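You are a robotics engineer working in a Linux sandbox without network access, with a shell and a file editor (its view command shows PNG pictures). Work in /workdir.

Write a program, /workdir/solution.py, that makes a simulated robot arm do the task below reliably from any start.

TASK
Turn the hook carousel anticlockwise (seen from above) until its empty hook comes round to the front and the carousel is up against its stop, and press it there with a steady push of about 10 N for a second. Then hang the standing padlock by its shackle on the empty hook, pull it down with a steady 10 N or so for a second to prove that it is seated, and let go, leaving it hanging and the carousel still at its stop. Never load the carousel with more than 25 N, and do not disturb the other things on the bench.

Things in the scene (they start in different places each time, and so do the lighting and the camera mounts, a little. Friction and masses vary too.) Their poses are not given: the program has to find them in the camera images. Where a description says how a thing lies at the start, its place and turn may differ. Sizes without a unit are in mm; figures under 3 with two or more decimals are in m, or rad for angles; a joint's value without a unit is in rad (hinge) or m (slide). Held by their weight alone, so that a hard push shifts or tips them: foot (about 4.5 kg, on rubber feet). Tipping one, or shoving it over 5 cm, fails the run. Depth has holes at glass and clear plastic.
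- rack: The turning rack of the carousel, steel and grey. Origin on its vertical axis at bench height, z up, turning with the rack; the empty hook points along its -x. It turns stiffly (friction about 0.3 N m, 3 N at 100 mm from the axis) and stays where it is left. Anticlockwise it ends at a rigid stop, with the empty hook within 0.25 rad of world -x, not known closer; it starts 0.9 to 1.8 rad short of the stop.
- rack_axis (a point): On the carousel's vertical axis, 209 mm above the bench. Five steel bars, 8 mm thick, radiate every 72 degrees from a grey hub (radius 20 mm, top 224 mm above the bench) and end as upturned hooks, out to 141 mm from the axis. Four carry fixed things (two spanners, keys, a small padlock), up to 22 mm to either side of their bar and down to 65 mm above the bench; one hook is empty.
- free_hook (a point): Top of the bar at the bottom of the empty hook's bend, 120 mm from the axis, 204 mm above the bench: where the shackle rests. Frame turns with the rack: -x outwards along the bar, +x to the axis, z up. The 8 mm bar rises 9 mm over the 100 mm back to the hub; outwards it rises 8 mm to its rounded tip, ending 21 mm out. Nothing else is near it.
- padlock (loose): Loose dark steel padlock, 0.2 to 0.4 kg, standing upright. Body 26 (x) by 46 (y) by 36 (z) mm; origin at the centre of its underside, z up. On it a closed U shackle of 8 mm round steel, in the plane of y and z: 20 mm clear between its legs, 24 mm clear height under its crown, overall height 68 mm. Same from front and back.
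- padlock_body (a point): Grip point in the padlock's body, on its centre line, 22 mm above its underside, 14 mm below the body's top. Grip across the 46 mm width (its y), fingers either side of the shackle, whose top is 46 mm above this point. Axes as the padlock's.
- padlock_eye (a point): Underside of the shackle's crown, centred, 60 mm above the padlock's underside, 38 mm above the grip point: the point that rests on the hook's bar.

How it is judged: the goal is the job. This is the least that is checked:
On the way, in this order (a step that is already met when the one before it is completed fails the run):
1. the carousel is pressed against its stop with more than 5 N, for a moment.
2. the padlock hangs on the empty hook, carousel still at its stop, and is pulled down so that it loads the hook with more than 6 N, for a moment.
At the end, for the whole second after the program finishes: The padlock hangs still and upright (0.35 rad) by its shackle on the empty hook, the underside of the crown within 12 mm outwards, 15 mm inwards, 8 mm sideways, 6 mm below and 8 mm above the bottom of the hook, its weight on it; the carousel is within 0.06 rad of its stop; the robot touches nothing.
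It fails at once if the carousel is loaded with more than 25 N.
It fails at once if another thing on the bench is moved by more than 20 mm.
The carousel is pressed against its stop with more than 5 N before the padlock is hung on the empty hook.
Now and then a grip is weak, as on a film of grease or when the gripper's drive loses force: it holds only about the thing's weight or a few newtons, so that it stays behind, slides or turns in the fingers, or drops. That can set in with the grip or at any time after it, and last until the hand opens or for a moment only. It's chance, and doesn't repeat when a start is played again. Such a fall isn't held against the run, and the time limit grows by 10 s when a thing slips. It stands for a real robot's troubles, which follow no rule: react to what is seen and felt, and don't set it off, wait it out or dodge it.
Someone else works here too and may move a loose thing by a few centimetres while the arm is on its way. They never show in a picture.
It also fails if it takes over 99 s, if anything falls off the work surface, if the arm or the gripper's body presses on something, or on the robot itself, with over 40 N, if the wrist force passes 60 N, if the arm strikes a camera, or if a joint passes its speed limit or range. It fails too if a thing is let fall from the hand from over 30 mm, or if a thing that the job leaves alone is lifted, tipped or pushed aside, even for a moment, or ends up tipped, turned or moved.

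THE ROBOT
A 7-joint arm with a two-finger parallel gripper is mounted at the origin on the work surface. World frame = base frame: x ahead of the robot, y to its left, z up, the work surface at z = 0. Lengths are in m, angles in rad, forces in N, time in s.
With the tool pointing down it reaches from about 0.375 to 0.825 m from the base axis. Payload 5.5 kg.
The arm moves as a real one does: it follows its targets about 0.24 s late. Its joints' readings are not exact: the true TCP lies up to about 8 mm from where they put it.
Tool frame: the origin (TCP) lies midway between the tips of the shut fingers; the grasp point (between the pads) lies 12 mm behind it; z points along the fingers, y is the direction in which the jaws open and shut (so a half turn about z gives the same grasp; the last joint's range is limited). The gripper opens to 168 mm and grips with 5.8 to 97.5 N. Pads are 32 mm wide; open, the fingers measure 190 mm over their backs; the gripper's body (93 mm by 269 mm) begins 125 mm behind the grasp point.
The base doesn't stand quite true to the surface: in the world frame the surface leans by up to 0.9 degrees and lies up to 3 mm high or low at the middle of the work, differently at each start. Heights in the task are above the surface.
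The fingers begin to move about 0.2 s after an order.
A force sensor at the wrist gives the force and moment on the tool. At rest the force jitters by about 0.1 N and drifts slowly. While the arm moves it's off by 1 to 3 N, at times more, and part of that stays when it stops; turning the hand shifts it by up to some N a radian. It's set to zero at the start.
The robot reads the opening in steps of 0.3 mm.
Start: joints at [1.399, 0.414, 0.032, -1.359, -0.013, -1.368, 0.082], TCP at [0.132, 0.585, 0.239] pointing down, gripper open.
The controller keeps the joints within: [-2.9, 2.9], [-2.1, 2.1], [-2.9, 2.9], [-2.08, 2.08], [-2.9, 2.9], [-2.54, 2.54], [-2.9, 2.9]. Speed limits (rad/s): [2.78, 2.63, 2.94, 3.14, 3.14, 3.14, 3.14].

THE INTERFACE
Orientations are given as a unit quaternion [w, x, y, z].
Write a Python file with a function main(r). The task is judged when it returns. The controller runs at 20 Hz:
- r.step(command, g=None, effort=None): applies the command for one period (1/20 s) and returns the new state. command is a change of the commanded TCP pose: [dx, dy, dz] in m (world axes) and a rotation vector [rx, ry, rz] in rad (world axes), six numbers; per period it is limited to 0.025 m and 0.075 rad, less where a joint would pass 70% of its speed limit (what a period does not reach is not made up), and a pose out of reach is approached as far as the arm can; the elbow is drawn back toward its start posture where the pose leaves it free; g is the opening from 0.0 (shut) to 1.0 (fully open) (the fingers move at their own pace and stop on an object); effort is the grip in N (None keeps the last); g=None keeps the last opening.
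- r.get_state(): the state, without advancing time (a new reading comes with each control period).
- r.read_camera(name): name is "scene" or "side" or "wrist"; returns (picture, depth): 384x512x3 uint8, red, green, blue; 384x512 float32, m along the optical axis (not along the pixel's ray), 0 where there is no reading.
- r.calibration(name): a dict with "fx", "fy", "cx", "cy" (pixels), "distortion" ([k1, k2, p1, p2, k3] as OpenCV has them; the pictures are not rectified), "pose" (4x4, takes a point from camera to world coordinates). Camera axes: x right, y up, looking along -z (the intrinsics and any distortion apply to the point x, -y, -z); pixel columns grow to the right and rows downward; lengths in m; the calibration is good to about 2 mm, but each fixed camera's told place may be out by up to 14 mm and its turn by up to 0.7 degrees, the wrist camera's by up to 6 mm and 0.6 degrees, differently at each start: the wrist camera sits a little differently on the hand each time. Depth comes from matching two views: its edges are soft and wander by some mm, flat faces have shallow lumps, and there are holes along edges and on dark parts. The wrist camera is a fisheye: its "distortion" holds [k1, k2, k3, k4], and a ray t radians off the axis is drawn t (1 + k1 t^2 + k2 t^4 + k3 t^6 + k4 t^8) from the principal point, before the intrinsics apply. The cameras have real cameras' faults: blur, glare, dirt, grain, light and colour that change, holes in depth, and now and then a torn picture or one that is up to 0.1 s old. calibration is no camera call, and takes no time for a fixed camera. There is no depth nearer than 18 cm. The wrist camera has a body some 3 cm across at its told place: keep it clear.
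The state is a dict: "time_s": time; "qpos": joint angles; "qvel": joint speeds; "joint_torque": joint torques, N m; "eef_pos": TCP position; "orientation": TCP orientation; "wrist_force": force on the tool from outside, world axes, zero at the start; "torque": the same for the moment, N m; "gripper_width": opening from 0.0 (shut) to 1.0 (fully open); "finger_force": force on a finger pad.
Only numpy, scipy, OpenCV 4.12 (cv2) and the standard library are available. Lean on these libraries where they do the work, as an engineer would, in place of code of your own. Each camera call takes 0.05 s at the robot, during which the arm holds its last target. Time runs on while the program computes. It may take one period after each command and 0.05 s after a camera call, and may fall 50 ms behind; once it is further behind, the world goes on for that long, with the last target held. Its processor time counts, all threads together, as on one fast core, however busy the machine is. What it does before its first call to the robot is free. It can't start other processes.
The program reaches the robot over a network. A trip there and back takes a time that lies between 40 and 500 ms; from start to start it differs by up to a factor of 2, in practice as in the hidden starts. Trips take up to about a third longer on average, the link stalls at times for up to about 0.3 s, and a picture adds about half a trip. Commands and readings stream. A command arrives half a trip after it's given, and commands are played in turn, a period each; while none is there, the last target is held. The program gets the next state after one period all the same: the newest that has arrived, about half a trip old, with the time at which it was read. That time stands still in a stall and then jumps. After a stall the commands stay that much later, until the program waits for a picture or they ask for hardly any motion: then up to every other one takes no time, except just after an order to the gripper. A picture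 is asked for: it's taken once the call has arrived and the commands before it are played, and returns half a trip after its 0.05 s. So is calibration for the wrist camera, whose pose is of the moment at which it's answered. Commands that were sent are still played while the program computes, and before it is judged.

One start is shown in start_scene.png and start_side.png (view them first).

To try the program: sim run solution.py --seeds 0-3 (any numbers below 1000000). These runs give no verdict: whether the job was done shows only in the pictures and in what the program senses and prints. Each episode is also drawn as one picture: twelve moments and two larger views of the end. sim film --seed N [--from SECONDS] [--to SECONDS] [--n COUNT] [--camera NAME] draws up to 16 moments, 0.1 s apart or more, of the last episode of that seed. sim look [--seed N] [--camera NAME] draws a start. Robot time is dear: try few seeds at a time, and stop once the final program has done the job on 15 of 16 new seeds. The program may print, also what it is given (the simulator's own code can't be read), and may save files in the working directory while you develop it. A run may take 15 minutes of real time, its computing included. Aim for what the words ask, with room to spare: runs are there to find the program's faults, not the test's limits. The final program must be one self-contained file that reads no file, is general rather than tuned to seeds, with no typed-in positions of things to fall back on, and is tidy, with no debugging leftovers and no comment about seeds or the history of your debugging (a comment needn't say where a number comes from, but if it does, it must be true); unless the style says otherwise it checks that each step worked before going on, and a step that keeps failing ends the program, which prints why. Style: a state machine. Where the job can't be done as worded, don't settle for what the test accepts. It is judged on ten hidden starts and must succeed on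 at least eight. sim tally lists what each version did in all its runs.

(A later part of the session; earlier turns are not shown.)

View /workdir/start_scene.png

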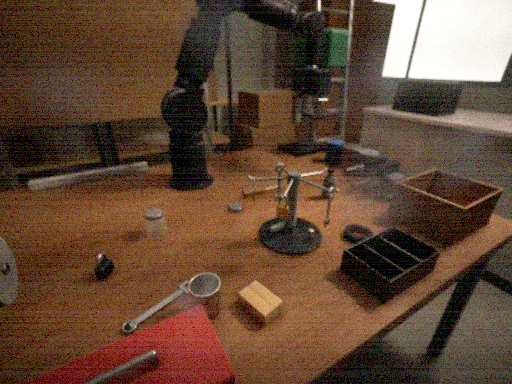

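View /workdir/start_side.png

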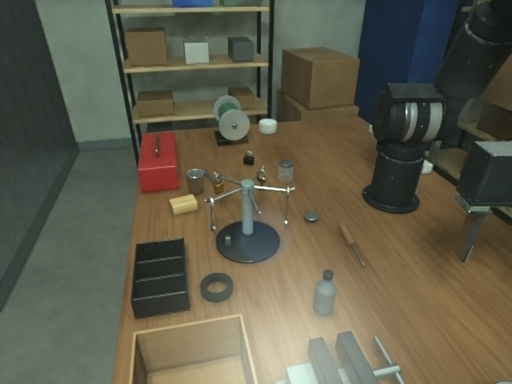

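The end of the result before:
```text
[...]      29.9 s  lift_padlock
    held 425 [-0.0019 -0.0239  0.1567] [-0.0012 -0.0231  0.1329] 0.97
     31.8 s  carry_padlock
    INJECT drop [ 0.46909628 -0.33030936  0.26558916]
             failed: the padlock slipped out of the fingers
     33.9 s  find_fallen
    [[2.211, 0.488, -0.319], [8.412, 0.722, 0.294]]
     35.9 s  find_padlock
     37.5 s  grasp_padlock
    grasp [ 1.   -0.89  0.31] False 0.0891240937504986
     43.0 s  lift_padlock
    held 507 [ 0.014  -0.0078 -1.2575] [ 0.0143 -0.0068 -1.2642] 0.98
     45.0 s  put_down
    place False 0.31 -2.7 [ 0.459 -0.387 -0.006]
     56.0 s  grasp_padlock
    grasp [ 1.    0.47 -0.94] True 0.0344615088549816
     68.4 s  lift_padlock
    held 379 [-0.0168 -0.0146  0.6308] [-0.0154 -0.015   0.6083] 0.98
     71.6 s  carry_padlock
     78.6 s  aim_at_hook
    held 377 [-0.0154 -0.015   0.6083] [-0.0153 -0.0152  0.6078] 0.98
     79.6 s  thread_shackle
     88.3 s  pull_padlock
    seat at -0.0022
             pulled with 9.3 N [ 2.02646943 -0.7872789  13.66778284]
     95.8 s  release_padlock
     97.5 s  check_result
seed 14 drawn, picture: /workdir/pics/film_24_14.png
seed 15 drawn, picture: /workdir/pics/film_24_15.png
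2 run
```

```bash
cd /workdir; python3 - <<'E'
from plot import *
import glob
np.set_printoptions(suppress=True,linewidth=150)
o=load('data/r_221720_663.pkl');t=o['time_s']
k=(t>13)&(t<19);p0=o['eef_pos'][k][0];print(np.c_[t[k],o['gripper_width'][k]*168,2*o['finger_force'][k],[ (l[1] or 0)*168 for l,kk in zip(o['log'],k) if kk],o['wrist_force'][k],(o['eef_pos']-p0)[k]*1000][::3].round(1))
for f in sorted(glob.glob('data/r_*.pkl')):
    m=pickle.load(open(f,'rb'))['marks'];b=[np.array([float(x) for x in s.split('[')[1].split(']')[0].split()]) for _,_,s in m if s.startswith('rack')]
    print(f,[((x-b[0])[:2]*1000).round(1).tolist() for x in b[1:]])
E
```

```text
[[ 13.   34.    3.    0.   -1.5   3.8   1.5   0.    0.    0. ]
 [ 13.2  34.    2.9   0.   -1.8   3.8   1.5  -0.3  -5.   -0.2]
 [ 13.4  34.    2.9   0.   -2.    2.3   0.4  -0.3  -8.1  -0.3]
 [ 13.5  34.    2.9   0.   -2.3   3.7  -1.1  -0.4 -10.2  -0.3]
 [ 13.6  34.    8.    0.   -2.    8.7  -0.5  -0.3 -11.6  -0.3]
 [ 13.8  34.    8.8   0.   -1.3   9.   -1.1  -0.1 -12.5  -0.3]
 [ 14.   34.    7.9   0.   -3.4   8.8  -2.3  -0.2 -13.6  -0.3]
 [ 14.1  42.8   0.    0.   -0.   -0.3  -0.3  -0.2 -14.4  -0.2]
 [ 14.2  44.    0.    0.    0.1  -0.8   0.4  -0.5 -13.4  -0.2]
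 [ 14.4  44.    0.    0.    0.1  -0.1  -0.   -0.8 -12.4  -0.2]
 [ 14.6  44.    0.   42.   -0.   -0.6   0.4  -0.5 -12.1  -0.1]
 [ 14.7  44.    0.   39.    0.    0.1   0.4  -0.1 -11.6  -0.2]
 [ 14.8  41.8   0.   36.    0.3  -0.3   0.3  -0.1 -11.5  -0.4]
 [ 15.   39.    0.   33.    0.2  -0.3   0.2   0.  -11.4  -0.4]
 [ 15.2  35.9   0.   30.    0.2  -0.3   0.2   0.1 -11.3  -0.3]
 [ 15.3  33.    0.   27.    0.2  -0.5   0.3   0.1 -11.3  -0.3]
 [ 15.4  29.9   2.9  24.    1.3   2.1   0.5  -0.2 -11.3  -0.3]
 [ 15.6  27.1   7.4  21.    4.5   6.4  -5.4  -0.1 -10.2  -0.3]
 [ 15.8  24.2   8.2  18.    3.2   7.5  -4.   -0.2  -9.9  -0.3]
 [ 15.9  21.1   8.6  15.    2.2   8.2  -3.3  -0.2  -9.8  -0.3]
 [ 16.   18.2   9.2  12.    1.7   9.   -2.7  -0.3  -9.7  -0.3]
 [ 16.2  15.1   9.6   9.    1.4   9.5  -2.9  -0.3  -9.6  -0.4]
 [ 16.4  12.    9.8   1.    1.6   9.9  -2.9  -0.3  -9.6  -0.4]
 [ 16.5   9.1   9.9   0.    1.1  10.1  -3.   -0.4  -9.5  -0.4]
 [ 16.6   8.5  11.6   0.    1.3   9.4  -2.7  -0.4  -9.6  -0.4]
 [ 16.8   8.8  11.6   0.    0.9   9.8  -2.6  -0.4  -9.6  -0.4]
 [ 17.    8.5  11.6   0.    0.9   9.3  -2.4  -0.4  -9.6  -0.4]
 [ 17.1   8.5  11.6   8.4   1.1   9.3  -2.5  -0.4  -9.6  -0.4]
 [ 17.2   8.5  11.6   8.5   1.1   9.5  -2.6  -0.4  -9.6  -0.4]
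 [ 17.4   8.5  11.6   8.5   0.7   9.3  -2.3  -0.4  -9.6  -0.4]
 [ 17.6   8.5  11.6   8.6   1.1   9.4  -2.6  -0.4  -9.6  -0.4]
 [ 17.7   8.8  11.5   8.6   1.    9.6  -2.4  -0.4  -9.6  -0.4]
 [ 17.8   8.8  10.9   8.7   0.9   9.2  -2.5  -0.4  -9.6  -0.4]
 [ 18.    8.8  10.4   8.7   0.8   9.3  -2.3  -0.4  -9.6  -0.4]
 [ 18.2   8.8   9.9   8.7   0.9   9.2  -2.5  -0.3  -9.6  -0.4]
 [ 18.3   8.8   9.8   8.7   0.8   9.   -2.3  -0.4  -9.6  -0.4]
 [ 18.4   8.8   9.7   8.7   0.8   9.1  -2.   -0.4  -9.7  -0.4]
 [ 18.6   8.8   9.7   0.    0.8   9.   -2.2  -0.4  -9.6  -0.4]
 [ 18.8   8.8   8.2   0.    0.2   7.1  -2.   -0.4  -9.6  -0.4]
 [ 18.9  27.4   0.    0.   -0.5   0.4   0.5  -0.2  -8.6  -0.4]]
data/r_219452_360.pkl [[0.4, 0.3], [-0.2, 0.5], [-0.1, 0.3]]
data/r_219452_686.pkl [[0.5, 0.3], [0.1, 0.2], [0.5, 0.4]]
data/r_219748_211.pkl [[0.0, -1.3], [-0.3, -1.2], [-0.1, -1.0]]
data/r_219748_302.pkl [[0.3, -0.3], [0.1, -0.3]]
data/r_219748_318.pkl [[0.7, 0.5], [0.0, 0.0], [0.2, 0.3]]
data/r_219748_64.pkl [[0.2, -0.2], [-0.7, 1.4], [0.4, -0.1]]
data/r_220885_211.pkl [[0.3, -0.7], [-0.5, -1.0], [-0.1, -1.2], [0.0, -1.0]]
data/r_220885_318.pkl [[0.7, 0.5], [0.8, 0.2], [0.7, 0.7]]
data/r_220886_188.pkl [[-0.2, -1.0], [-0.3, -0.6], [-0.6, -1.2]]
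data/r_220886_302.pkl [[-0.5, 0.3], [-0.7, 0.7], [-0.5, 0.1]]
data/r_221017_211.pkl [[-0.2, -0.8], [-0.4, -0.7], [-0.2, -0.6]]
data/r_221109_616.pkl [[0.0, 0.7], [0.1, 1.4], [0.0, 0.9], [-0.3, 1.1]]
data/r_221209_162.pkl [[-17.0, -26.3], [-17.1, -26.6]]
data/r_221406_162.pkl [[-15.9, -26.6], [-16.4, -27.5], [-16.8, -27.2], [-17.3, -27.0], [-17.0, -26.9]]
data/r_221406_492.pkl [[0.4, -0.2], [-0.6, -0.6], [-0.3, -0.7]]
data/r_221530_492.pkl [[0.5, -0.2], [-0.8, -0.5], [-0.4, -1.1], [-1.2, -0.5], [-0.7, -1.4]]
data/r_221530_663.pkl [[1.2, -0.4], [-1.6, -4.8]]
data/r_221720_492.pkl [[0.5, -0.2], [-0.8, -0.5], [-0.7, -1.1]]
data/r_221720_663.pkl [[1.2, -0.4], [-1.6, -4.8], [-1.7, -5.0]]
```

```bash
cd /workdir; python3 - <<'E'
import re
s=open('solution.py').read()
def sub(a,b):
    global s
    assert s.count(a)==1,(a,s.count(a));s=s.replace(a,b)
def rep(a,b,new):
    global s
    i=s.index(a);j=s.index(b,i);s=s[:i]+new+s[j:]
rep("    def press_stop(self)","        def trim(error)",'''    def press_stop(self):
        """The arm stands still and the finger, free of the joints' friction, makes the push: it
        closes up to its force limit and is then eased to the force wanted. Its stroke after first
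        touch is kept short, since a foot with little friction would be shoved along."""
        arm = self.arm
        arm.wait(0.4)
        arm.settle()
        opening, stroke_end = arm.opening, 0.012
        while opening > stroke_end:
            if self.finger_push() < 2.0:
                stroke_end = max(arm.opening - 0.011, 0.012)
            opening -= 0.02 * DT
            arm.advance(opening=opening)
        arm.wait(0.6)
        opening = arm.opening - 0.0001

''')
sub("PUSH_FORCE, 1.8, trim","PUSH_FORCE, 2.0, trim")
sub("self.measure_rack(self.locate_carousel if self.stop is None else self.check_stop)","self.measure_rack(self.straddle_bar)")
sub('''                cost = abs(hold.pitch) + 0.05 * abs(wrap(yaw - bearing(lock[:3, 3]))) + (across != WIDTH)
''','''                twist = abs(wrap(yaw - bearing(lock[:3, 3])))
                cost = abs(hold.pitch) + 0.2 * (hold.pitch < -0.05) + 0.05 * twist + (across != WIDTH)
''')
rep("    body_top = np.all(","# ---------------------------------------------------------------- the job",'''    return np.sum(np.all(np.abs(local) < [0.025, 0.028, 0.008], axis=1) & (np.abs(local[:, 1]) > 0.007)) > 12


''')
sub('''        return lock @ np.linalg.inv((hold or self.hold).pose)
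''','''        return shifted(lock, self.felt_offset) @ np.linalg.inv((hold or self.hold).pose)
''')
sub('''        self.weight = None
''','''        self.felt_offset = np.zeros(3)  # correction to the hook's place, learnt from touching its tip
        self.weight = None
''')
sub('''        if not creep_to(self.PAST_TIP, 3.0):
''','''        if not creep_to(self.PAST_TIP, 3.0):
            along, felt = heading(self.hook), arm.mean("wrist_force", 2) - self.hang_force
            sideways = felt - (felt @ along) * along
''')
sub('''            raise StepFailed("the padlock met the hook's tip", self.aim_at_hook)
''','''            if felt @ along > 1.0:
                self.felt_offset += 0.002 * sideways / max(np.linalg.norm(sideways), 1.5)
            raise StepFailed("the padlock met the hook's tip", self.aim_at_hook)
''')
sub('''        self.let_go()
        return self.check_result
''','''        self.let_go()
        if TIME_LIMIT - 3.0 < self.arm.time < TIME_LIMIT:
            print("         no time left for a last look")
            return None
        return self.check_result
''')
sub('''        view = self.survey(self.hook, self.check_result)
''','''        view = self.survey(self.hook, self.check_result, distance=0.14)
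''')
sub('print(f"         pulled with {force:.1f} N", arm.mean("wrist_force") - self.hang_force)','print(f"         pulled with {force:.1f} N")')
sub("above = shifted(hand, 0.010 * UP)","above = shifted(hand, 0.008 * UP)")
s=re.sub(r'\n *print\(("lockfit"|"held"|"rack"|np\.round|"grasp"|"seat at"|"place").*','',s)
open('solution.py','w').write(s)
E
grep -n "print" solution.py; cat > patch.py <<'E'
def release_padlock(self):
    self.arm.open_to(self.hold.clear_opening); print('SWING',self.arm.time)
    for _ in range(24): self.robot.read_camera('wrist')
    self.arm.advance(); print('END',self.arm.time)
    self.let_go(); return self.check_result
Job.release_padlock=release_padlock
_m=Job.measure_rack
def measure_rack(self,r):
    v=_m(self,r);print('rack',self.rack.base.round(4),self.hook);return v
Job.measure_rack=measure_rack
E
sim run rec.py --seeds 15
```

```text
685:            print(f"{self.arm.time:5.1f} s  {name}")
691:                    print(f"Giving up, {name} keeps failing: {failure}.")
693:                print(f"         failed: {failure}")
695:        print("Done: the padlock hangs on the empty hook, with the carousel at its stop.")
834:        print(f"         pressed with {force:.1f} N")
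1061:        print(f"         pulled with {force:.1f} N")
1071:            print("         no time left for a last look")
seed 15: stopped at 79.53 s: the program stopped with an error, or used up its computing time (79.53 s)
  peaks (forces smoothed over 0.04 s; joint_speed as a share of its limit): {'wrist_N': 11.24, 'joint_speed': 0.4}
  printed:
    Traceback (most recent call last):
      File "/workdir/rec.py", line 26, in main
        with open(name,'wb') as f: pickle.dump(dict(log=R.log,pics=R.pics,cal=R.cal,s0=s0,marks=marks,mount=job.wrist.mount if job else None),f)
                                   ~~~~~~~~~~~^^^^^^^^^^^^^^^^^^^^^^^^^^^^^^^^^^^^^^^^^^^^^^^^^^^^^^^^^^^^^^^^^^^^^^^^^^^^^^^^^^^^^^^^^^^^^^^^^^
    OSError: [Errno 27] File too large
    /workdir/data/r_221926_663.pkl
      0.0 s  calibrate
      0.0 s  locate_carousel
      0.0 s  find_empty_hook
    rack [ 5.081e-01  7.200e-02 -1.000e-04] None
      4.5 s  straddle_bar
    rack [ 0.5093  0.0716 -0.0014] 1.6323209883533645
      9.6 s  turn_to_stop
     13.8 s  press_stop
             pressed with 9.5 N
     19.0 s  check_stop
    rack [5.072e-01 6.970e-02 1.000e-04] 2.945942092694853
     20.6 s  find_padlock
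     23.7 s  grasp_padlock
     29.0 s  lift_padlock
     31.0 s  carry_padlock
     35.0 s  aim_at_hook
    rack [ 5.071e-01  6.980e-02 -1.000e-04] 2.9487135675885447
     36.1 s  thread_shackle
     44.5 s  pull_padlock
             failed: no steady pull; the grip may be sliding
     56.6 s  let_hang
    rack [ 5.072e-01  6.970e-02 -2.000e-04] 2.9474931241261033
     59.8 s  regrip_on_hook
     64.0 s  pull_padlock
             pulled with 10.2 N
     70.4 s  release_padlock
    SWING 70.95
    END 74.875
     76.1 s  check_result
    rack [ 5.076e-01  6.960e-02 -1.000e-04] 2.9477217097950636
    Done: the padlock hangs on the empty hook, with the carousel at its stop.
seed 15 drawn, picture: /workdir/pics/film_25_15.png
1 run
```

```bash
cd /workdir; ls -la data/r_221926_663.pkl; wc -l solution.py; python3 - <<'E'
import pickle,numpy as np
u=pickle._Unpickler(open('data/r_221926_663.pkl','rb'))
try: u.load()
except Exception as e: print(repr(e))
L=[v for v in u.memo.values() if isinstance(v,list) and len(v)>500][0]
P=[v for v in u.memo.values() if isinstance(v,tuple) and len(v)==3 and isinstance(v[0],str) and v[0] in('wrist','scene','side')]
print(len(L),len(P),[p[2] for p in P])
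pickle.dump(dict(log=L,pics=P,marks=[],s0=L[0][3]),open('data/x15.pkl','wb'))
E
python3 plot.py data/x15.pkl:36:72 data/x15.pkl:12:20
```

View /workdir/m.png

```text
-rw-r--r-- 1 agent agent 67108864 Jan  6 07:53 data/r_221926_663.pkl
1188 solution.py
EOFError()
1430 48 [0, 0, 0, 0, 0, 65, 65, 116, 116, 375, 375, 429, 429, 476, 476, 548, 548, 659, 659, 1125, 1125, 1201, 1201, 1343, 1343, 1343, 1343, 1343, 1343, 1343, 1343, 1343, 1343, 1343, 1343, 1343, 1343, 1343, 1343, 1343, 1343, 1343, 1343, 1343, 1343, 1343, 1343, 1389]
```

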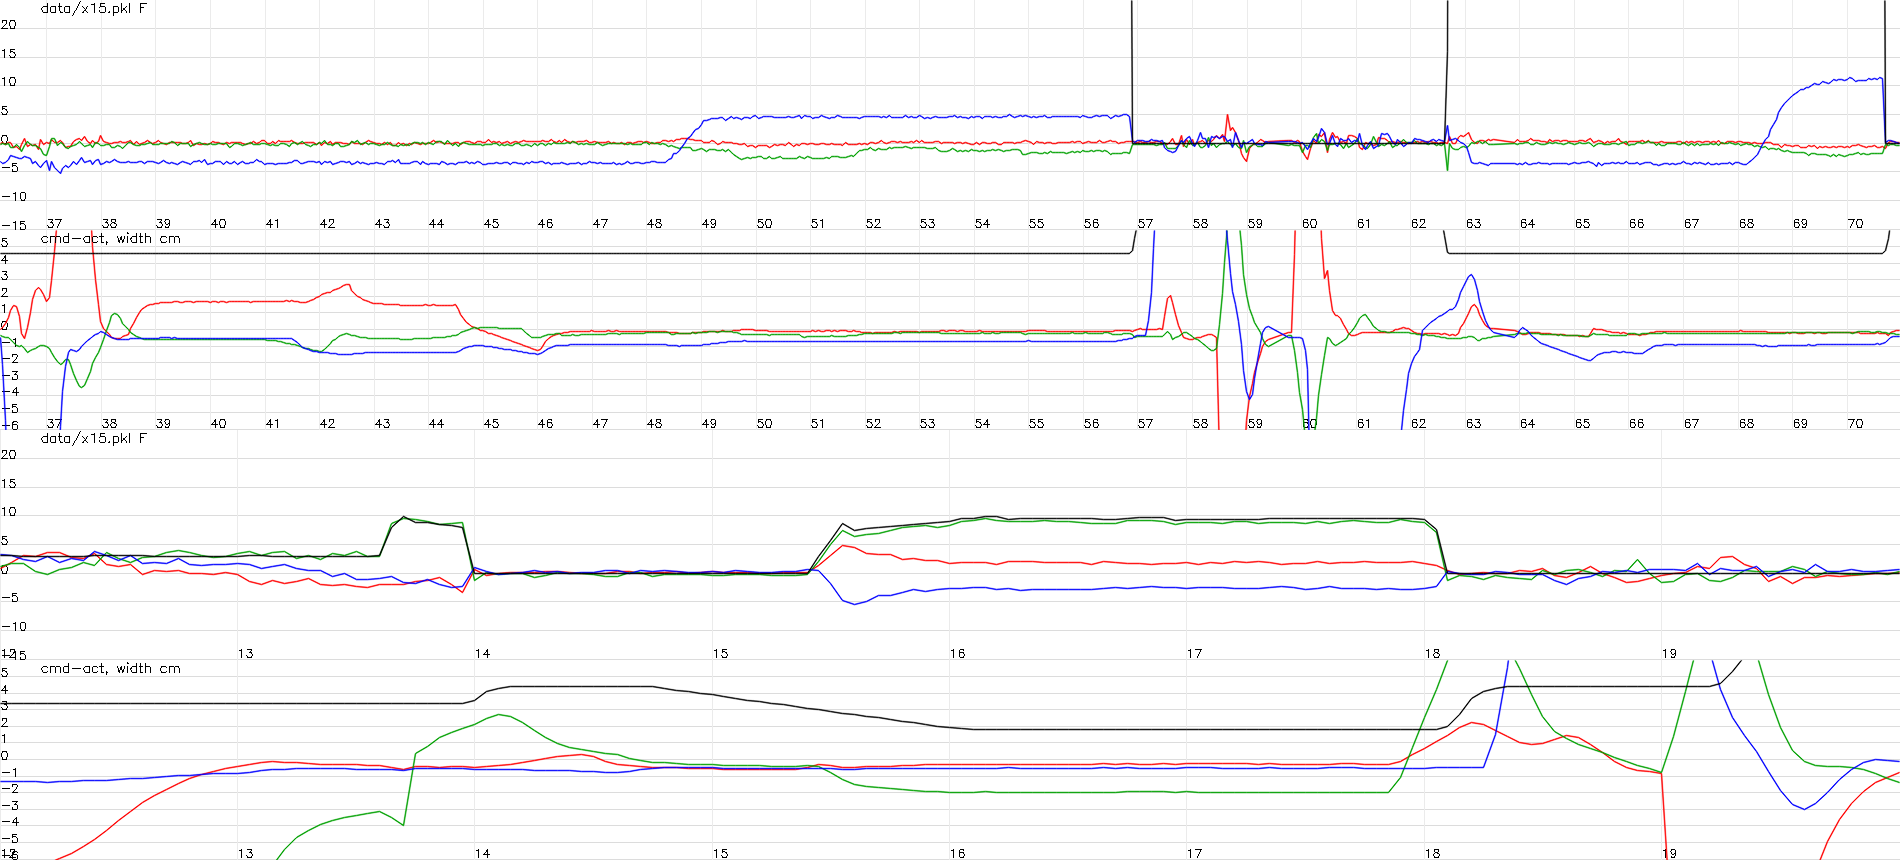

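```bash
cd /workdir; python3 - <<'E'
import pickle,numpy as np,cv2
P=[p[1][0] for p in pickle.load(open('data/x15.pkl','rb'))['pics'] if p[2]==1343]
G=[cv2.GaussianBlur(cv2.cvtColor(p,cv2.COLOR_RGB2GRAY).astype(np.float32),(0,0),.7)[180:218,243:278] for p in P]
ref=np.mean(G[8:],0)
for g in G:
    W=np.eye(2,3,dtype=np.float32);cv2.findTransformECC(ref,g,W,cv2.MOTION_TRANSLATION,(3,50,1e-5),None,1);print(W[:,2].round(2),end=' ')
cv2.imwrite('m.png',np.hstack([cv2.resize(P[i][170:225,230:290,::-1],None,fx=6,fy=6) for i in(0,1,2,10,23)]))
E
sed -n 640,1188p solution.py
```

View /workdir/m.png

```text
[-0.15 -0.09] [ 0.15 -0.07] [ 0.13 -0.12] [-0.07 -0.09] [ 0.18 -0.03] [-0.1  0. ] [0.05 0.02] [0.04 0.02] [-0.06  0.  ] [0.11 0.02] [-0.05  0.02] [ 0.01 -0.  ] [ 0.01 -0.02] [-0.03  0.  ] [-0.01 -0.01] [-0. -0.] [-0. -0.] [-0.01  0.  ] [-0.01 -0.01] [-0.01 -0.  ] [-0. -0.] [-0.01 -0.  ] [-0.01 -0.  ] [-0.   -0.01] 
class StepFailed(Exception):
    """A step did not work; the job goes on from the state `resume`."""

    def __init__(self, reason, resume):
        super().__init__(reason)
        self.resume = resume


class Job:
    """The state machine. Each state is a method that returns the next one, or None at the end."""

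    ATTEMPTS = 4
    PUSH_HEIGHT, PUSH_OPENING = 0.186, 0.034
    APPROACH = 0.09
    # The padlock's way onto the hook, as (distance from the axis, height of its underside).
    WAITING, BEFORE_TIP, PAST_TIP, OVER_SEAT = (0.180, 0.1565), (0.152, 0.1565), (0.134, 0.1565), (0.118, 0.148)
    SEATED = (0.118, HOOK_TOP - LOCK_EYE)

    def __init__(self, robot):
        self.robot = robot
        self.arm = Arm(robot)
        self.wrist = WristCamera(robot, self.arm)
        self.fixed_views = []
        self.hub_guess = None
        self.rack = None
        self.hook = None         # world bearing of the empty hook
        self.stop = None         # the same with the carousel at its stop
        self.push_radius = 0.095
        self.candidates = []     # places where the padlock may be
        self.postures = [STANDING]
        self.lookouts = []
        self.clutter = np.empty((0, 3))     # points on the other things
        self.bare_bench = np.empty((0, 3))  # points where the bench has been seen
        self.lock = None         # the padlock's pose on the bench
        self.hold = None
        self.felt_offset = np.zeros(3)  # correction to the hook's place, learnt from touching its tip
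        self.weight = None
        self.empty_force = None  # wrist force just before gripping
        self.hang_force = None   # wrist force at the hook, carrying the padlock freely

    def run(self):
        state, failures = self.calibrate, Counter()
        while state:
            name = state.__name__
            print(f"{self.arm.time:5.1f} s  {name}")
            try:
                state = state()
            except StepFailed as failure:
                failures[name] += 1
                if failures[name] >= self.ATTEMPTS:
                    print(f"Giving up, {name} keeps failing: {failure}.")
                    return
                print(f"         failed: {failure}")
                state = failure.resume
        print("Done: the padlock hangs on the empty hook, with the carousel at its stop.")

    # ---- finding the carousel

    def calibrate(self):
        if not self.wrist.calibrate_on_fingers():
            raise StepFailed("the wrist camera does not see the fingers", self.calibrate)
        return self.locate_carousel

    def locate_carousel(self):
        self.fixed_views = [Camera(self.robot, name).view() for name in ("scene", "side")]
        guesses = [hub for hub in map(find_hub_roughly, self.fixed_views) if hub is not None]
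        if not guesses:
            raise StepFailed("no carousel in the fixed cameras", self.locate_carousel)
        # If the first camera's guess has been tried in vain, the second gets its turn.
        self.hub_guess = guesses[0 if self.hub_guess is None else -1]
        return self.find_empty_hook

    def measure_rack(self, retry):
        """Measures the carousel from where the hand is, and follows the empty hook."""
        self.arm.settle()
        for _ in range(3):
            view = self.wrist.view()
            rack = fit_rack(view, self.hub_guess)
            if rack:
                break
        else:
            raise StepFailed("no carousel under the wrist camera", retry)
        if self.hook is not None:
            hook = rack.angles[rack.index(self.hook)]
            if self.stop is not None and np.linalg.norm(rack.base - self.rack.base) > 0.008:
                self.stop += hook - self.hook  # the whole carousel has been moved
            self.hook = hook
        self.rack, self.hub_guess = rack, rack.base[:2]
        return view

    def survey(self, side, retry, distance=0.16):
        """Measures the carousel from above, standing off towards the bearing `side`."""
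        self.arm.travel(overhead(self.hub_guess + distance * heading(side)[:2], side - np.pi))
        return self.measure_rack(retry)

    def map_bench(self, view):
        near = np.linalg.norm(view.points, axis=1) < 1.2
        things = view.points[near & view.standing_out() & ~self.rack.hides(view)]
        self.clutter = thinned(np.vstack([things, self.clutter]), 0.008)
        bench = view.points[near & (np.abs(view.heights) < 0.003)]
        self.bare_bench = thinned(np.vstack([bench, self.bare_bench]), 0.015)

    def find_empty_hook(self):
        view = self.survey(np.pi, self.locate_carousel)
        rack, margin = self.rack, STOP_SPREAD + 0.1
        short = np.pi - rack.angles
        possible = np.flatnonzero((short > START_SHORT[0] - margin) & (short < START_SHORT[1] + margin))
        best, *others = sorted(possible, key=lambda k: rack.loads[k])
        if not rack.seen[best] or rack.loads[best] > 8 or any(rack.loads[k] < 10 and rack.seen[k] for k in others):
            raise StepFailed("cannot tell which hook is empty", self.find_empty_hook)
        self.hook = rack.angles[best]
        self.candidates = [c for seen in (view, *self.fixed_views)
                           for c in find_lock_candidates(seen, rack, self.postures)
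                           if np.linalg.norm(c[1:] - self.hub_guess) > TIP_RADIUS]
        self.lookouts = [0.44 * heading(angle) for angle in (-0.7, 0.7)]
        return self.straddle_bar

    # ---- turning it

    def astride(self, angle, height=PUSH_HEIGHT, ahead=0.0):
        """Hand pose with a finger on either side of the bar at `angle`, moved `ahead` across it."""
        spot = self.rack.point(angle, self.push_radius, height) + ahead * heading(angle + np.pi / 2)
        return frame(spot, hand_down(angle - np.pi))

    def leave_bar(self):
        self.arm.move(self.astride(self.hook), speed=0.04)
        self.arm.move(at_height(self.arm.target, TRAVEL_HEIGHT), speed=0.15)
        self.arm.step(opening=STROKE, effort=FIRM_GRIP)

    def finger_push(self):
        """The finger reading is the mean of both pads, and only one of them pushes."""
        return 2 * self.arm.mean("finger_force", 2)

    def straddle_bar(self):
        arm = self.arm
        arm.step(opening=self.PUSH_OPENING, effort=SOFT_GRIP)
        aimed = self.astride(self.hook, 0.245)
        arm.travel(aimed)
        self.measure_rack(self.straddle_bar)
        above = self.astride(self.hook, 0.235)
        if np.linalg.norm((above - aimed)[:2, 3]) > 0.007:
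            raise StepFailed("the carousel has been moved", self.straddle_bar)
        guard = arm.force_guard(6.0)
        arm.move(above)
        if not (arm.move(self.astride(self.hook), 0.05, guard) and arm.settle()) or guard():
            raise StepFailed("the fingers met something above the bar", self.straddle_bar)
        return self.turn_to_stop

    def turn_to_stop(self):
        """One pad pushes the bar round. At the weakest grip that finger gives way at about 12 N,
        so the stop is met softly however late the arm reacts."""
        arm, angle, rate = self.arm, self.hook, 0.0
        gap = self.PUSH_OPENING / 2 - 0.004
        guard = arm.force_guard(17.0)
        arm.move(self.astride(angle, ahead=gap - 0.002), speed=0.04)
        while self.finger_push() < 8.5 and not guard() and angle < np.pi + STOP_SPREAD + 0.2:
            rate = min(rate + 0.06, np.interp(np.pi - STOP_SPREAD - angle, [0, 0.2], [0.11, 0.5]))
            angle += rate * DT
            arm.advance(self.astride(angle, ahead=gap))
        reached = bearing(arm.state["eef_pos"] - self.rack.base) % (2 * np.pi)
        self.hook = reached - np.arctan2(gap + (arm.opening - self.PUSH_OPENING) / 2, self.push_radius)
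        arm.step(self.astride(self.hook, ahead=gap), opening=self.PUSH_OPENING + 0.010)
        if abs(self.hook - np.pi) > STOP_SPREAD + 0.1:
            self.leave_bar()
            raise StepFailed("the carousel did not stop near the front", self.straddle_bar)
        return self.press_stop

    def press_stop(self):
        """The arm stands still and the finger, free of the joints' friction, makes the push: it
        closes up to its force limit and is then eased to the force wanted. Its stroke after first
        touch is kept short, since a foot with little friction would be shoved along."""
        arm = self.arm
        arm.wait(0.4)
        arm.settle()
        opening, stroke_end = arm.opening, 0.012
        while opening > stroke_end:
            if self.finger_push() < 2.0:
                stroke_end = max(arm.opening - 0.011, 0.012)
            opening -= 0.02 * DT
            arm.advance(opening=opening)
        arm.wait(0.6)
        opening = arm.opening - 0.0001

        def trim(error):
            nonlocal opening
            opening -= 1e-5 * error
            arm.advance(opening=opening)

        force = arm.hold_force(self.finger_push, PUSH_FORCE, 2.0, trim)
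        arm.step(opening=self.PUSH_OPENING + 0.010)
        self.leave_bar()
        if force is None:
            raise StepFailed("no steady push on the stop", self.straddle_bar)
        print(f"         pressed with {force:.1f} N")
        return self.check_stop

    def check_stop(self):
        pressed = self.hook
        view = self.survey(self.hook, self.check_stop)
        if abs(self.hook - pressed) > 0.1:
            raise StepFailed("the hook is not where it was pressed", self.straddle_bar)
        self.stop = self.hook
        if lock_hangs(view, self.rack, self.hook):
            return self.regrip_on_hook
        self.candidates += find_lock_candidates(view, self.rack, self.postures)
        self.map_bench(view)
        return self.find_padlock

    # ---- fetching the padlock

    def look_down_at(self, spot):
        yaw = bearing(spot)
        self.arm.travel(overhead(spot[:2] - 0.06 * heading(yaw)[:2], yaw))
        self.arm.settle()
        view = self.wrist.view()
        self.clutter = self.clutter[np.linalg.norm(self.clutter[:, :2] - spot[:2], axis=1) > 0.08]
        self.map_bench(view)
        return view

    def find_padlock(self):
        self.arm.step(opening=STROKE)
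        while self.lookouts and min(self.candidates, default=(np.inf,))[0] > 2.3:
            self.candidates += find_lock_candidates(self.look_down_at(self.lookouts.pop()), self.rack, self.postures)
        if not self.candidates:
            raise StepFailed("no padlock in sight", self.check_stop)
        spot = np.array(min(self.candidates)[1:])
        view = self.look_down_at(spot)
        self.lock = fit_resting_lock(view, self.rack, spot, self.postures)
        self.candidates = [c for c in self.candidates if np.linalg.norm(c[1:] - spot) > 0.04]
        if self.lock is None:
            raise StepFailed("the thing looked at is not the padlock", self.find_padlock)
        self.clutter = self.clutter[lock_distance(self.lock, self.clutter) > 0.018]
        return self.grasp_padlock

    def look_again(self, spot):
        """The state that finds the padlock afresh, standing or toppled, near `spot`."""
        self.candidates, self.postures = [(0.0, *spot[:2])], POSTURES
        return self.find_padlock

    def obstacles(self, spot):
        points = np.vstack([self.rack.outline(self.hook), self.clutter])
        distance = np.linalg.norm(points - spot, axis=1)
        return points[(distance < 0.2) | ((distance < 0.55) & (points[:, 2] > spot[2] + 0.04))]

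    def room_for(self, hand, opening, obstacles):
        """Least clearance on the way down to `hand`; negative if that way is out of reach."""
        ready = backed_off(hand, self.APPROACH)
        gap = hand_clearance(hand, opening, obstacles)
        if gap <= 0 or not all(map(reachable, (hand, ready, at_height(ready, TRAVEL_HEIGHT)))):
            return -1.0
        way = [backed_off(hand, back) for back in np.linspace(0, self.APPROACH, 4)[1:]]
        way += [at_height(ready, z) for z in np.arange(ready[2, 3] + 0.04, TRAVEL_HEIGHT, 0.04)]
        return min(gap, *(hand_clearance(pose, opening, obstacles) for pose in way))

    def holding(self, place, hold=None):
        """Hand pose that holds the padlock upright at a place on its way onto the hook."""
        lock = frame(self.rack.point(self.hook, *place), Rotation.from_euler("z", self.hook - np.pi))
        return shifted(lock, self.felt_offset) @ np.linalg.inv((hold or self.hold).pose)

    def can_hang(self, hold):
        if hold.across != WIDTH or not -0.4 < hold.pitch < 0.85 or hold.z > 0:
            return False
        seated, hub = self.holding(self.SEATED, hold), self.rack.point(self.hook, HUB_RADIUS, HUB_TOP)
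        return (hand_clearance(seated, hold.width, np.array([hub, self.rack.base + HUB_TOP * UP])) > 0.006
                and reachable(self.holding(self.WAITING, hold)) and reachable(seated))

    def grip_pose(self, lock, yaw, lean):
        """Pads on the padlock's body, their lowest corner kept off the bench."""
        rotation = hand_down(yaw, lean)
        tip = apply(lock, 0.024 * UP) + rotation.apply(GRASP_BACK * UP)
        bench = apply(lock, UP * LOCK_BODY[2] / 2)[2] - np.abs(lock[2, :3]) @ LOCK_BODY / 2
        tip[2] = max(tip[2], bench + 0.005 + PAD_HALF * abs(np.sin(lean)))
        return frame(tip, rotation)

    def plan_grasp(self):
        """The most upright grip that has room, if possible one with which the padlock can be hung.
        Returns the axis gripped across and the hand's yaw and lean, or None."""
        lock, obstacles, plans = self.lock, self.obstacles(self.lock[:3, 3]), []
        for across, flip, lean in product((WIDTH, THICKNESS), (1, -1), np.linspace(-MOST_LEAN, MOST_LEAN, 13)):
            if abs(lock[2, across]) < 0.5:
                yaw = bearing(lock[:3, across]) + flip * np.pi / 2
                hand = self.grip_pose(lock, yaw, lean)
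                hold = Hold.of(hand, lock, across)
                twist = abs(wrap(yaw - bearing(lock[:3, 3])))
                cost = abs(hold.pitch) + 0.2 * (hold.pitch < -0.05) + 0.05 * twist + (across != WIDTH)
                plans.append((cost, hand, hold, (across, yaw, lean)))
        plans.sort(key=lambda plan: plan[0])

        @cache
        def room(k):
            return self.room_for(plans[k][1], plans[k][2].clear_opening, obstacles)

        @cache
        def hangs(k):
            return self.can_hang(plans[k][2])

        for must_hang, margin, k in product((True, False), (0.016, 0.008), range(len(plans))):
            if (not must_hang or hangs(k)) and room(k) > margin:
                return plans[k][3]
        return None

    def grasp_padlock(self):
        arm, grasp = self.arm, self.plan_grasp()
        if grasp is None:
            raise StepFailed("no room for the gripper at the padlock", self.look_again(self.lock[:3, 3]))
        across, yaw, lean = grasp
        hand = self.grip_pose(self.lock, yaw, lean)
        opening = Hold.of(hand, self.lock, across).clear_opening
        arm.step(opening=opening)
        arm.travel(backed_off(hand, self.APPROACH))
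        arm.settle()

        planned = self.lock
        self.lock = fit_resting_lock(self.wrist.view(), self.rack, planned[:3, 3], self.postures)
        if self.lock is None:
            raise StepFailed("lost sight of the padlock", self.look_again(planned[:3, 3]))
        turned = wrap(bearing(self.lock[:3, across]) - bearing(planned[:3, across]), np.pi)
        if (np.linalg.norm(self.lock[:3, 3] - planned[:3, 3]) > 0.012 or abs(turned) > 0.3
                or self.lock[:3, 2] @ planned[:3, 2] < 0.9 or abs(self.lock[2, across]) > 0.5):
            self.clutter = self.clutter[lock_distance(self.lock, self.clutter) > 0.018]
            raise StepFailed("the padlock is not where it was", self.grasp_padlock)
        hand = self.grip_pose(self.lock, yaw + turned, lean)
        if self.room_for(hand, opening, self.obstacles(hand[:3, 3])) < 0.005:
            raise StepFailed("too little room for the planned grip", self.grasp_padlock)

        guard = arm.force_guard(7.0)
        arm.move(backed_off(hand, self.APPROACH - 0.015))
        if not (arm.move(hand, 0.08, guard) and arm.settle()) or guard():
            arm.move(backed_off(hand, self.APPROACH))
            raise StepFailed("the hand met something on the way down", self.look_again(self.lock[:3, 3]))
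        self.empty_force = arm.mean("wrist_force")
        self.hold = Hold.of(hand, self.lock, across)
        arm.clamp()
        return self.lift_padlock

    def grip_lost(self):
        return abs(self.arm.opening - self.hold.width) > 0.004

    def lift_padlock(self):
        arm, start, hold = self.arm, self.arm.target, None
        if not self.grip_lost():
            arm.move(shifted(start, 0.008 * UP), speed=0.04)
            arm.settle()
            hold = fit_held_lock(self.wrist.view(), self.hold)
        if hold is None or self.grip_lost() or hold.moved_from(self.hold) > 0.007:
            arm.open_to(self.hold.clear_opening)
            arm.move(backed_off(start, self.APPROACH), speed=0.15)
            raise StepFailed("the padlock did not come up with the hand", self.look_again(self.lock[:3, 3]))
        self.hold = hold
        self.weight = np.clip((self.empty_force - arm.mean("wrist_force"))[2], 2.0, 4.0)
        if not arm.move(backed_off(start, self.APPROACH), 0.15, self.grip_lost):
            raise self.slipped_out()
        return self.carry_padlock if self.can_hang(hold) else self.put_down

    def carry_padlock(self):
        front = overhead(self.rack.point(self.hook, 0.19, 0), self.hook - np.pi)
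        if not self.arm.travel(front, 0.22, self.grip_lost):
            raise self.slipped_out()
        return self.aim_at_hook

    # ---- hanging it

    def aim_at_hook(self):
        view = self.survey(self.hook, self.aim_at_hook, distance=0.19)
        if self.grip_lost():
            raise self.slipped_out()
        hold = fit_held_lock(view, self.hold)
        if hold is None:
            raise StepFailed("cannot make out the padlock in the fingers", self.aim_at_hook)
        self.hold = hold
        if not self.can_hang(hold):
            raise StepFailed("the padlock has slipped too far in the fingers", self.put_down)
        return self.thread_shackle

    def thread_shackle(self):
        arm = self.arm
        if not (arm.move(self.holding(self.WAITING), 0.15, self.grip_lost)
                and arm.move(self.holding(self.BEFORE_TIP), 0.05, self.grip_lost)):
            raise self.slipped_out()
        arm.settle()
        arm.wait(0.2)
        self.hang_force = arm.mean("wrist_force")

        def creep_to(place, limit):
            def disturbed():
                return np.linalg.norm(arm.mean("wrist_force", 2) - self.hang_force) > limit or self.grip_lost()
            return arm.creep(self.holding(place)[:3, 3] - arm.target[:3, 3], 0.006, disturbed)

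        if not creep_to(self.PAST_TIP, 3.0):
            along, felt = heading(self.hook), arm.mean("wrist_force", 2) - self.hang_force
            sideways = felt - (felt @ along) * along
            arm.move(self.holding(self.BEFORE_TIP), 0.03, self.grip_lost)
            if not arm.move(self.holding(self.WAITING), 0.05, self.grip_lost):
                raise self.slipped_out()
            if felt @ along > 1.0:
                self.felt_offset += 0.002 * sideways / max(np.linalg.norm(sideways), 1.5)
            raise StepFailed("the padlock met the hook's tip", self.aim_at_hook)
        if not creep_to(self.OVER_SEAT, 2.2):
            raise StepFailed("the padlock came down on the hook early", self.let_hang)
        return self.pull_padlock

    def pull_padlock(self):
        """The joints' friction makes backing off slow, so the force is approached from below."""
        arm = self.arm
        seat = self.holding(self.SEATED)[2, 3]

        def hook_load():
            return (arm.mean("wrist_force", 2) - self.hang_force)[2]

        def sliding():
            return arm.pose[2, 3] < seat - 0.006 or self.grip_lost()

        def lower(error):
            rate = min(1.1e-4 * error, 0.001) if error > 0 else max(1.5e-3 * min(error + 1.5, 0), -0.01)
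            arm.advance(shifted(arm.target, -UP * rate * DT))

        arm.creep(-0.012 * UP, 0.0013, lambda: hook_load() > 1.5 or sliding())
        force = arm.hold_force(lambda: hook_load() - self.weight, PULL_FORCE, 2.0, lower, sliding)
        if force is None:
            raise StepFailed("no steady pull; the grip may be sliding", self.let_hang)
        print(f"         pulled with {force:.1f} N")
        return self.release_padlock

    def let_go(self):
        self.arm.open_to(self.hold.clear_opening)
        self.arm.move(at_height(self.arm.target, TRAVEL_HEIGHT), speed=0.12)

    def release_padlock(self):
        self.let_go()
        if TIME_LIMIT - 3.0 < self.arm.time < TIME_LIMIT:
            print("         no time left for a last look")
            return None
        return self.check_result

    def check_result(self):
        view = self.survey(self.hook, self.check_result, distance=0.14)
        if not lock_hangs(view, self.rack, self.hook):
            raise StepFailed("the padlock is not on the hook", self.find_fallen)
        if self.hook < self.stop - 0.03:
            self.push_radius = 0.075
            raise StepFailed("the carousel has left its stop", self.straddle_bar)
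        self.arm.wait(min(2.0, TIME_LIMIT - 2 - self.arm.time))  # for any swing to die down
        return None

    # ---- recovering from a slip

    def slipped_out(self):
        return StepFailed("the padlock slipped out of the fingers", self.find_fallen)

    def let_hang(self):
        self.let_go()
        hangs = lock_hangs(self.survey(self.hook, self.let_hang), self.rack, self.hook)
        return self.regrip_on_hook if hangs else self.find_fallen

    def regrip_on_hook(self):
        """Takes hold of the hanging padlock afresh and lifts it just off its seat."""
        arm = self.arm
        holds = (Hold(WIDTH, -0.012 * np.sin(lean), -0.012 - 0.012 * np.cos(lean), lean) for lean in (0, 0.15, 0.3))
        self.hold = next(filter(self.can_hang, holds), self.hold)
        hand = self.holding((HOOK_RADIUS, self.SEATED[1]))
        arm.open_to(self.hold.clear_opening)
        arm.travel(shifted(hand, 0.07 * UP))
        guard = arm.force_guard(7.0)
        if not (arm.move(hand, 0.07, guard) and arm.settle()) or guard():
            raise StepFailed("the hand met something at the hook", self.let_hang)
        self.empty_force = arm.mean("wrist_force")
        arm.clamp()
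        arm.move(shifted(hand, 0.005 * UP), speed=0.01)
        arm.settle()
        hold = None if self.grip_lost() else fit_held_lock(self.wrist.view(), self.hold, on_hook=True)
        self.hang_force = arm.mean("wrist_force")
        if hold is None or (self.empty_force - self.hang_force)[2] < self.weight / 2:
            raise StepFailed("no fresh grip on the hanging padlock", self.let_hang)
        self.hold = hold
        guard = arm.force_guard(2.2)
        arm.creep(self.holding(self.OVER_SEAT)[:3, 3] - arm.target[:3, 3], 0.004, guard)
        return self.pull_padlock

    def find_fallen(self):
        """Looks for the padlock around the place where the hand lost it."""
        lost_at = self.arm.pose[:3, 3]
        self.arm.open_to(self.hold.clear_opening)
        self.arm.travel(at_height(self.arm.target, TRAVEL_HEIGHT))
        self.arm.step(opening=STROKE)
        if np.linalg.norm(lost_at - self.rack.point(self.hook, HOOK_RADIUS, self.SEATED[1])) < 0.06:
            if lock_hangs(self.survey(self.hook, self.find_fallen), self.rack, self.hook):
                return self.regrip_on_hook
        self.postures, self.candidates, before = POSTURES, [], self.clutter[:, :2]
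        for misfit, *spot in find_lock_candidates(self.look_down_at(lost_at), self.rack, self.postures):
            was_there = np.sum(np.linalg.norm(before - spot, axis=1) < 0.012) > 2
            self.candidates.append((misfit + 5 * np.linalg.norm(lost_at[:2] - spot) + 2 * was_there, *spot))
        self.lookouts = [lost_at + 0.1 * heading(bearing(lost_at) + side) for side in (-2.0, 2.0)]
        return self.find_padlock

    def free_spots(self):
        """Places that have been seen to be bare and well clear of everything, nearest first."""
        bench, things = (KDTree(points[:, :2]) for points in (self.bare_bench, self.clutter))
        spots = []
        for radius, angle in product((0.42, 0.48, 0.54, 0.60), np.arange(-1.1, 1.11, 0.1)):
            xy = radius * heading(angle)[:2]
            seen = bench.query_ball_point(xy, 0.04)
            if len(seen) > 15 and things.query(xy)[0] > 0.08 and np.linalg.norm(xy - self.hub_guess) > 0.29:
                spots.append(np.r_[xy, np.median(self.bare_bench[seen, 2])])
        return sorted(spots, key=lambda spot: np.linalg.norm(spot - self.arm.target[:3, 3]))

    def plan_placing(self):
        """Hand pose that sets the padlock down: upright if the hand can lean that far, else lying
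        where the next grip can lean all the way towards its shackle."""
        hold, spots = self.hold, self.free_spots()[:12]
        corners = np.array(list(product((-0.5, 0.5), (-0.5, 0.5), (0, 1)))) * LOCK_BODY
        leans = {True: hold.pitch, False: hold.pitch - np.sign(hold.pitch) * np.pi / 2}
        for upright, spot in product(leans, spots):
            if abs(leans[upright]) > MOST_LEAN + 0.2:
                continue
            obstacles, lean = self.obstacles(spot), np.clip(leans[upright], -MOST_LEAN, MOST_LEAN)
            for yaw in bearing(spot) + np.array(sorted(np.linspace(-2.4, 2.4, 13), key=abs)):
                hand = frame(rotation=hand_down(yaw, lean))
                body = apply(hand @ hold.pose, corners)
                hand = shifted(hand, spot - [*body[:, :2].mean(axis=0), body[:, 2].min()])
                next_grip = self.grip_pose(hand @ hold.pose, yaw + np.pi * (hold.pitch < 0), -MOST_LEAN)
                if all(self.room_for(pose, hold.clear_opening, obstacles) > 0.02
                       for pose in ([hand] if upright else [next_grip, hand])):
                    return hand
        return None

    def put_down(self):
        """Sets the padlock down, to take it again with a better grip."""
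        arm, hand = self.arm, self.plan_placing()
        if hand is None:
            self.look_down_at(0.5 * heading(np.copysign(0.7, arm.target[1, 3])))
            raise StepFailed("no room to set the padlock down", self.put_down)
        above = shifted(hand, 0.008 * UP)
        if not (arm.travel(backed_off(above, self.APPROACH), 0.25, self.grip_lost)
                and arm.move(above, 0.12, self.grip_lost)):
            raise self.slipped_out()
        arm.settle()
        arm.creep(-0.02 * UP, 0.005, arm.force_guard(2.0))
        arm.step(shifted(arm.target, 0.002 * UP))
        arm.open_to(self.hold.clear_opening)
        arm.move(backed_off(above, self.APPROACH), speed=0.15)
        self.postures, placed = POSTURES, hand @ self.hold.pose
        arm.settle()
        self.lock = fit_resting_lock(self.wrist.view(), self.rack, placed[:3, 3], self.postures)
        return self.grasp_padlock if self.lock is not None else self.look_again(placed[:3, 3])


def main(r):
    Job(r).run()
```

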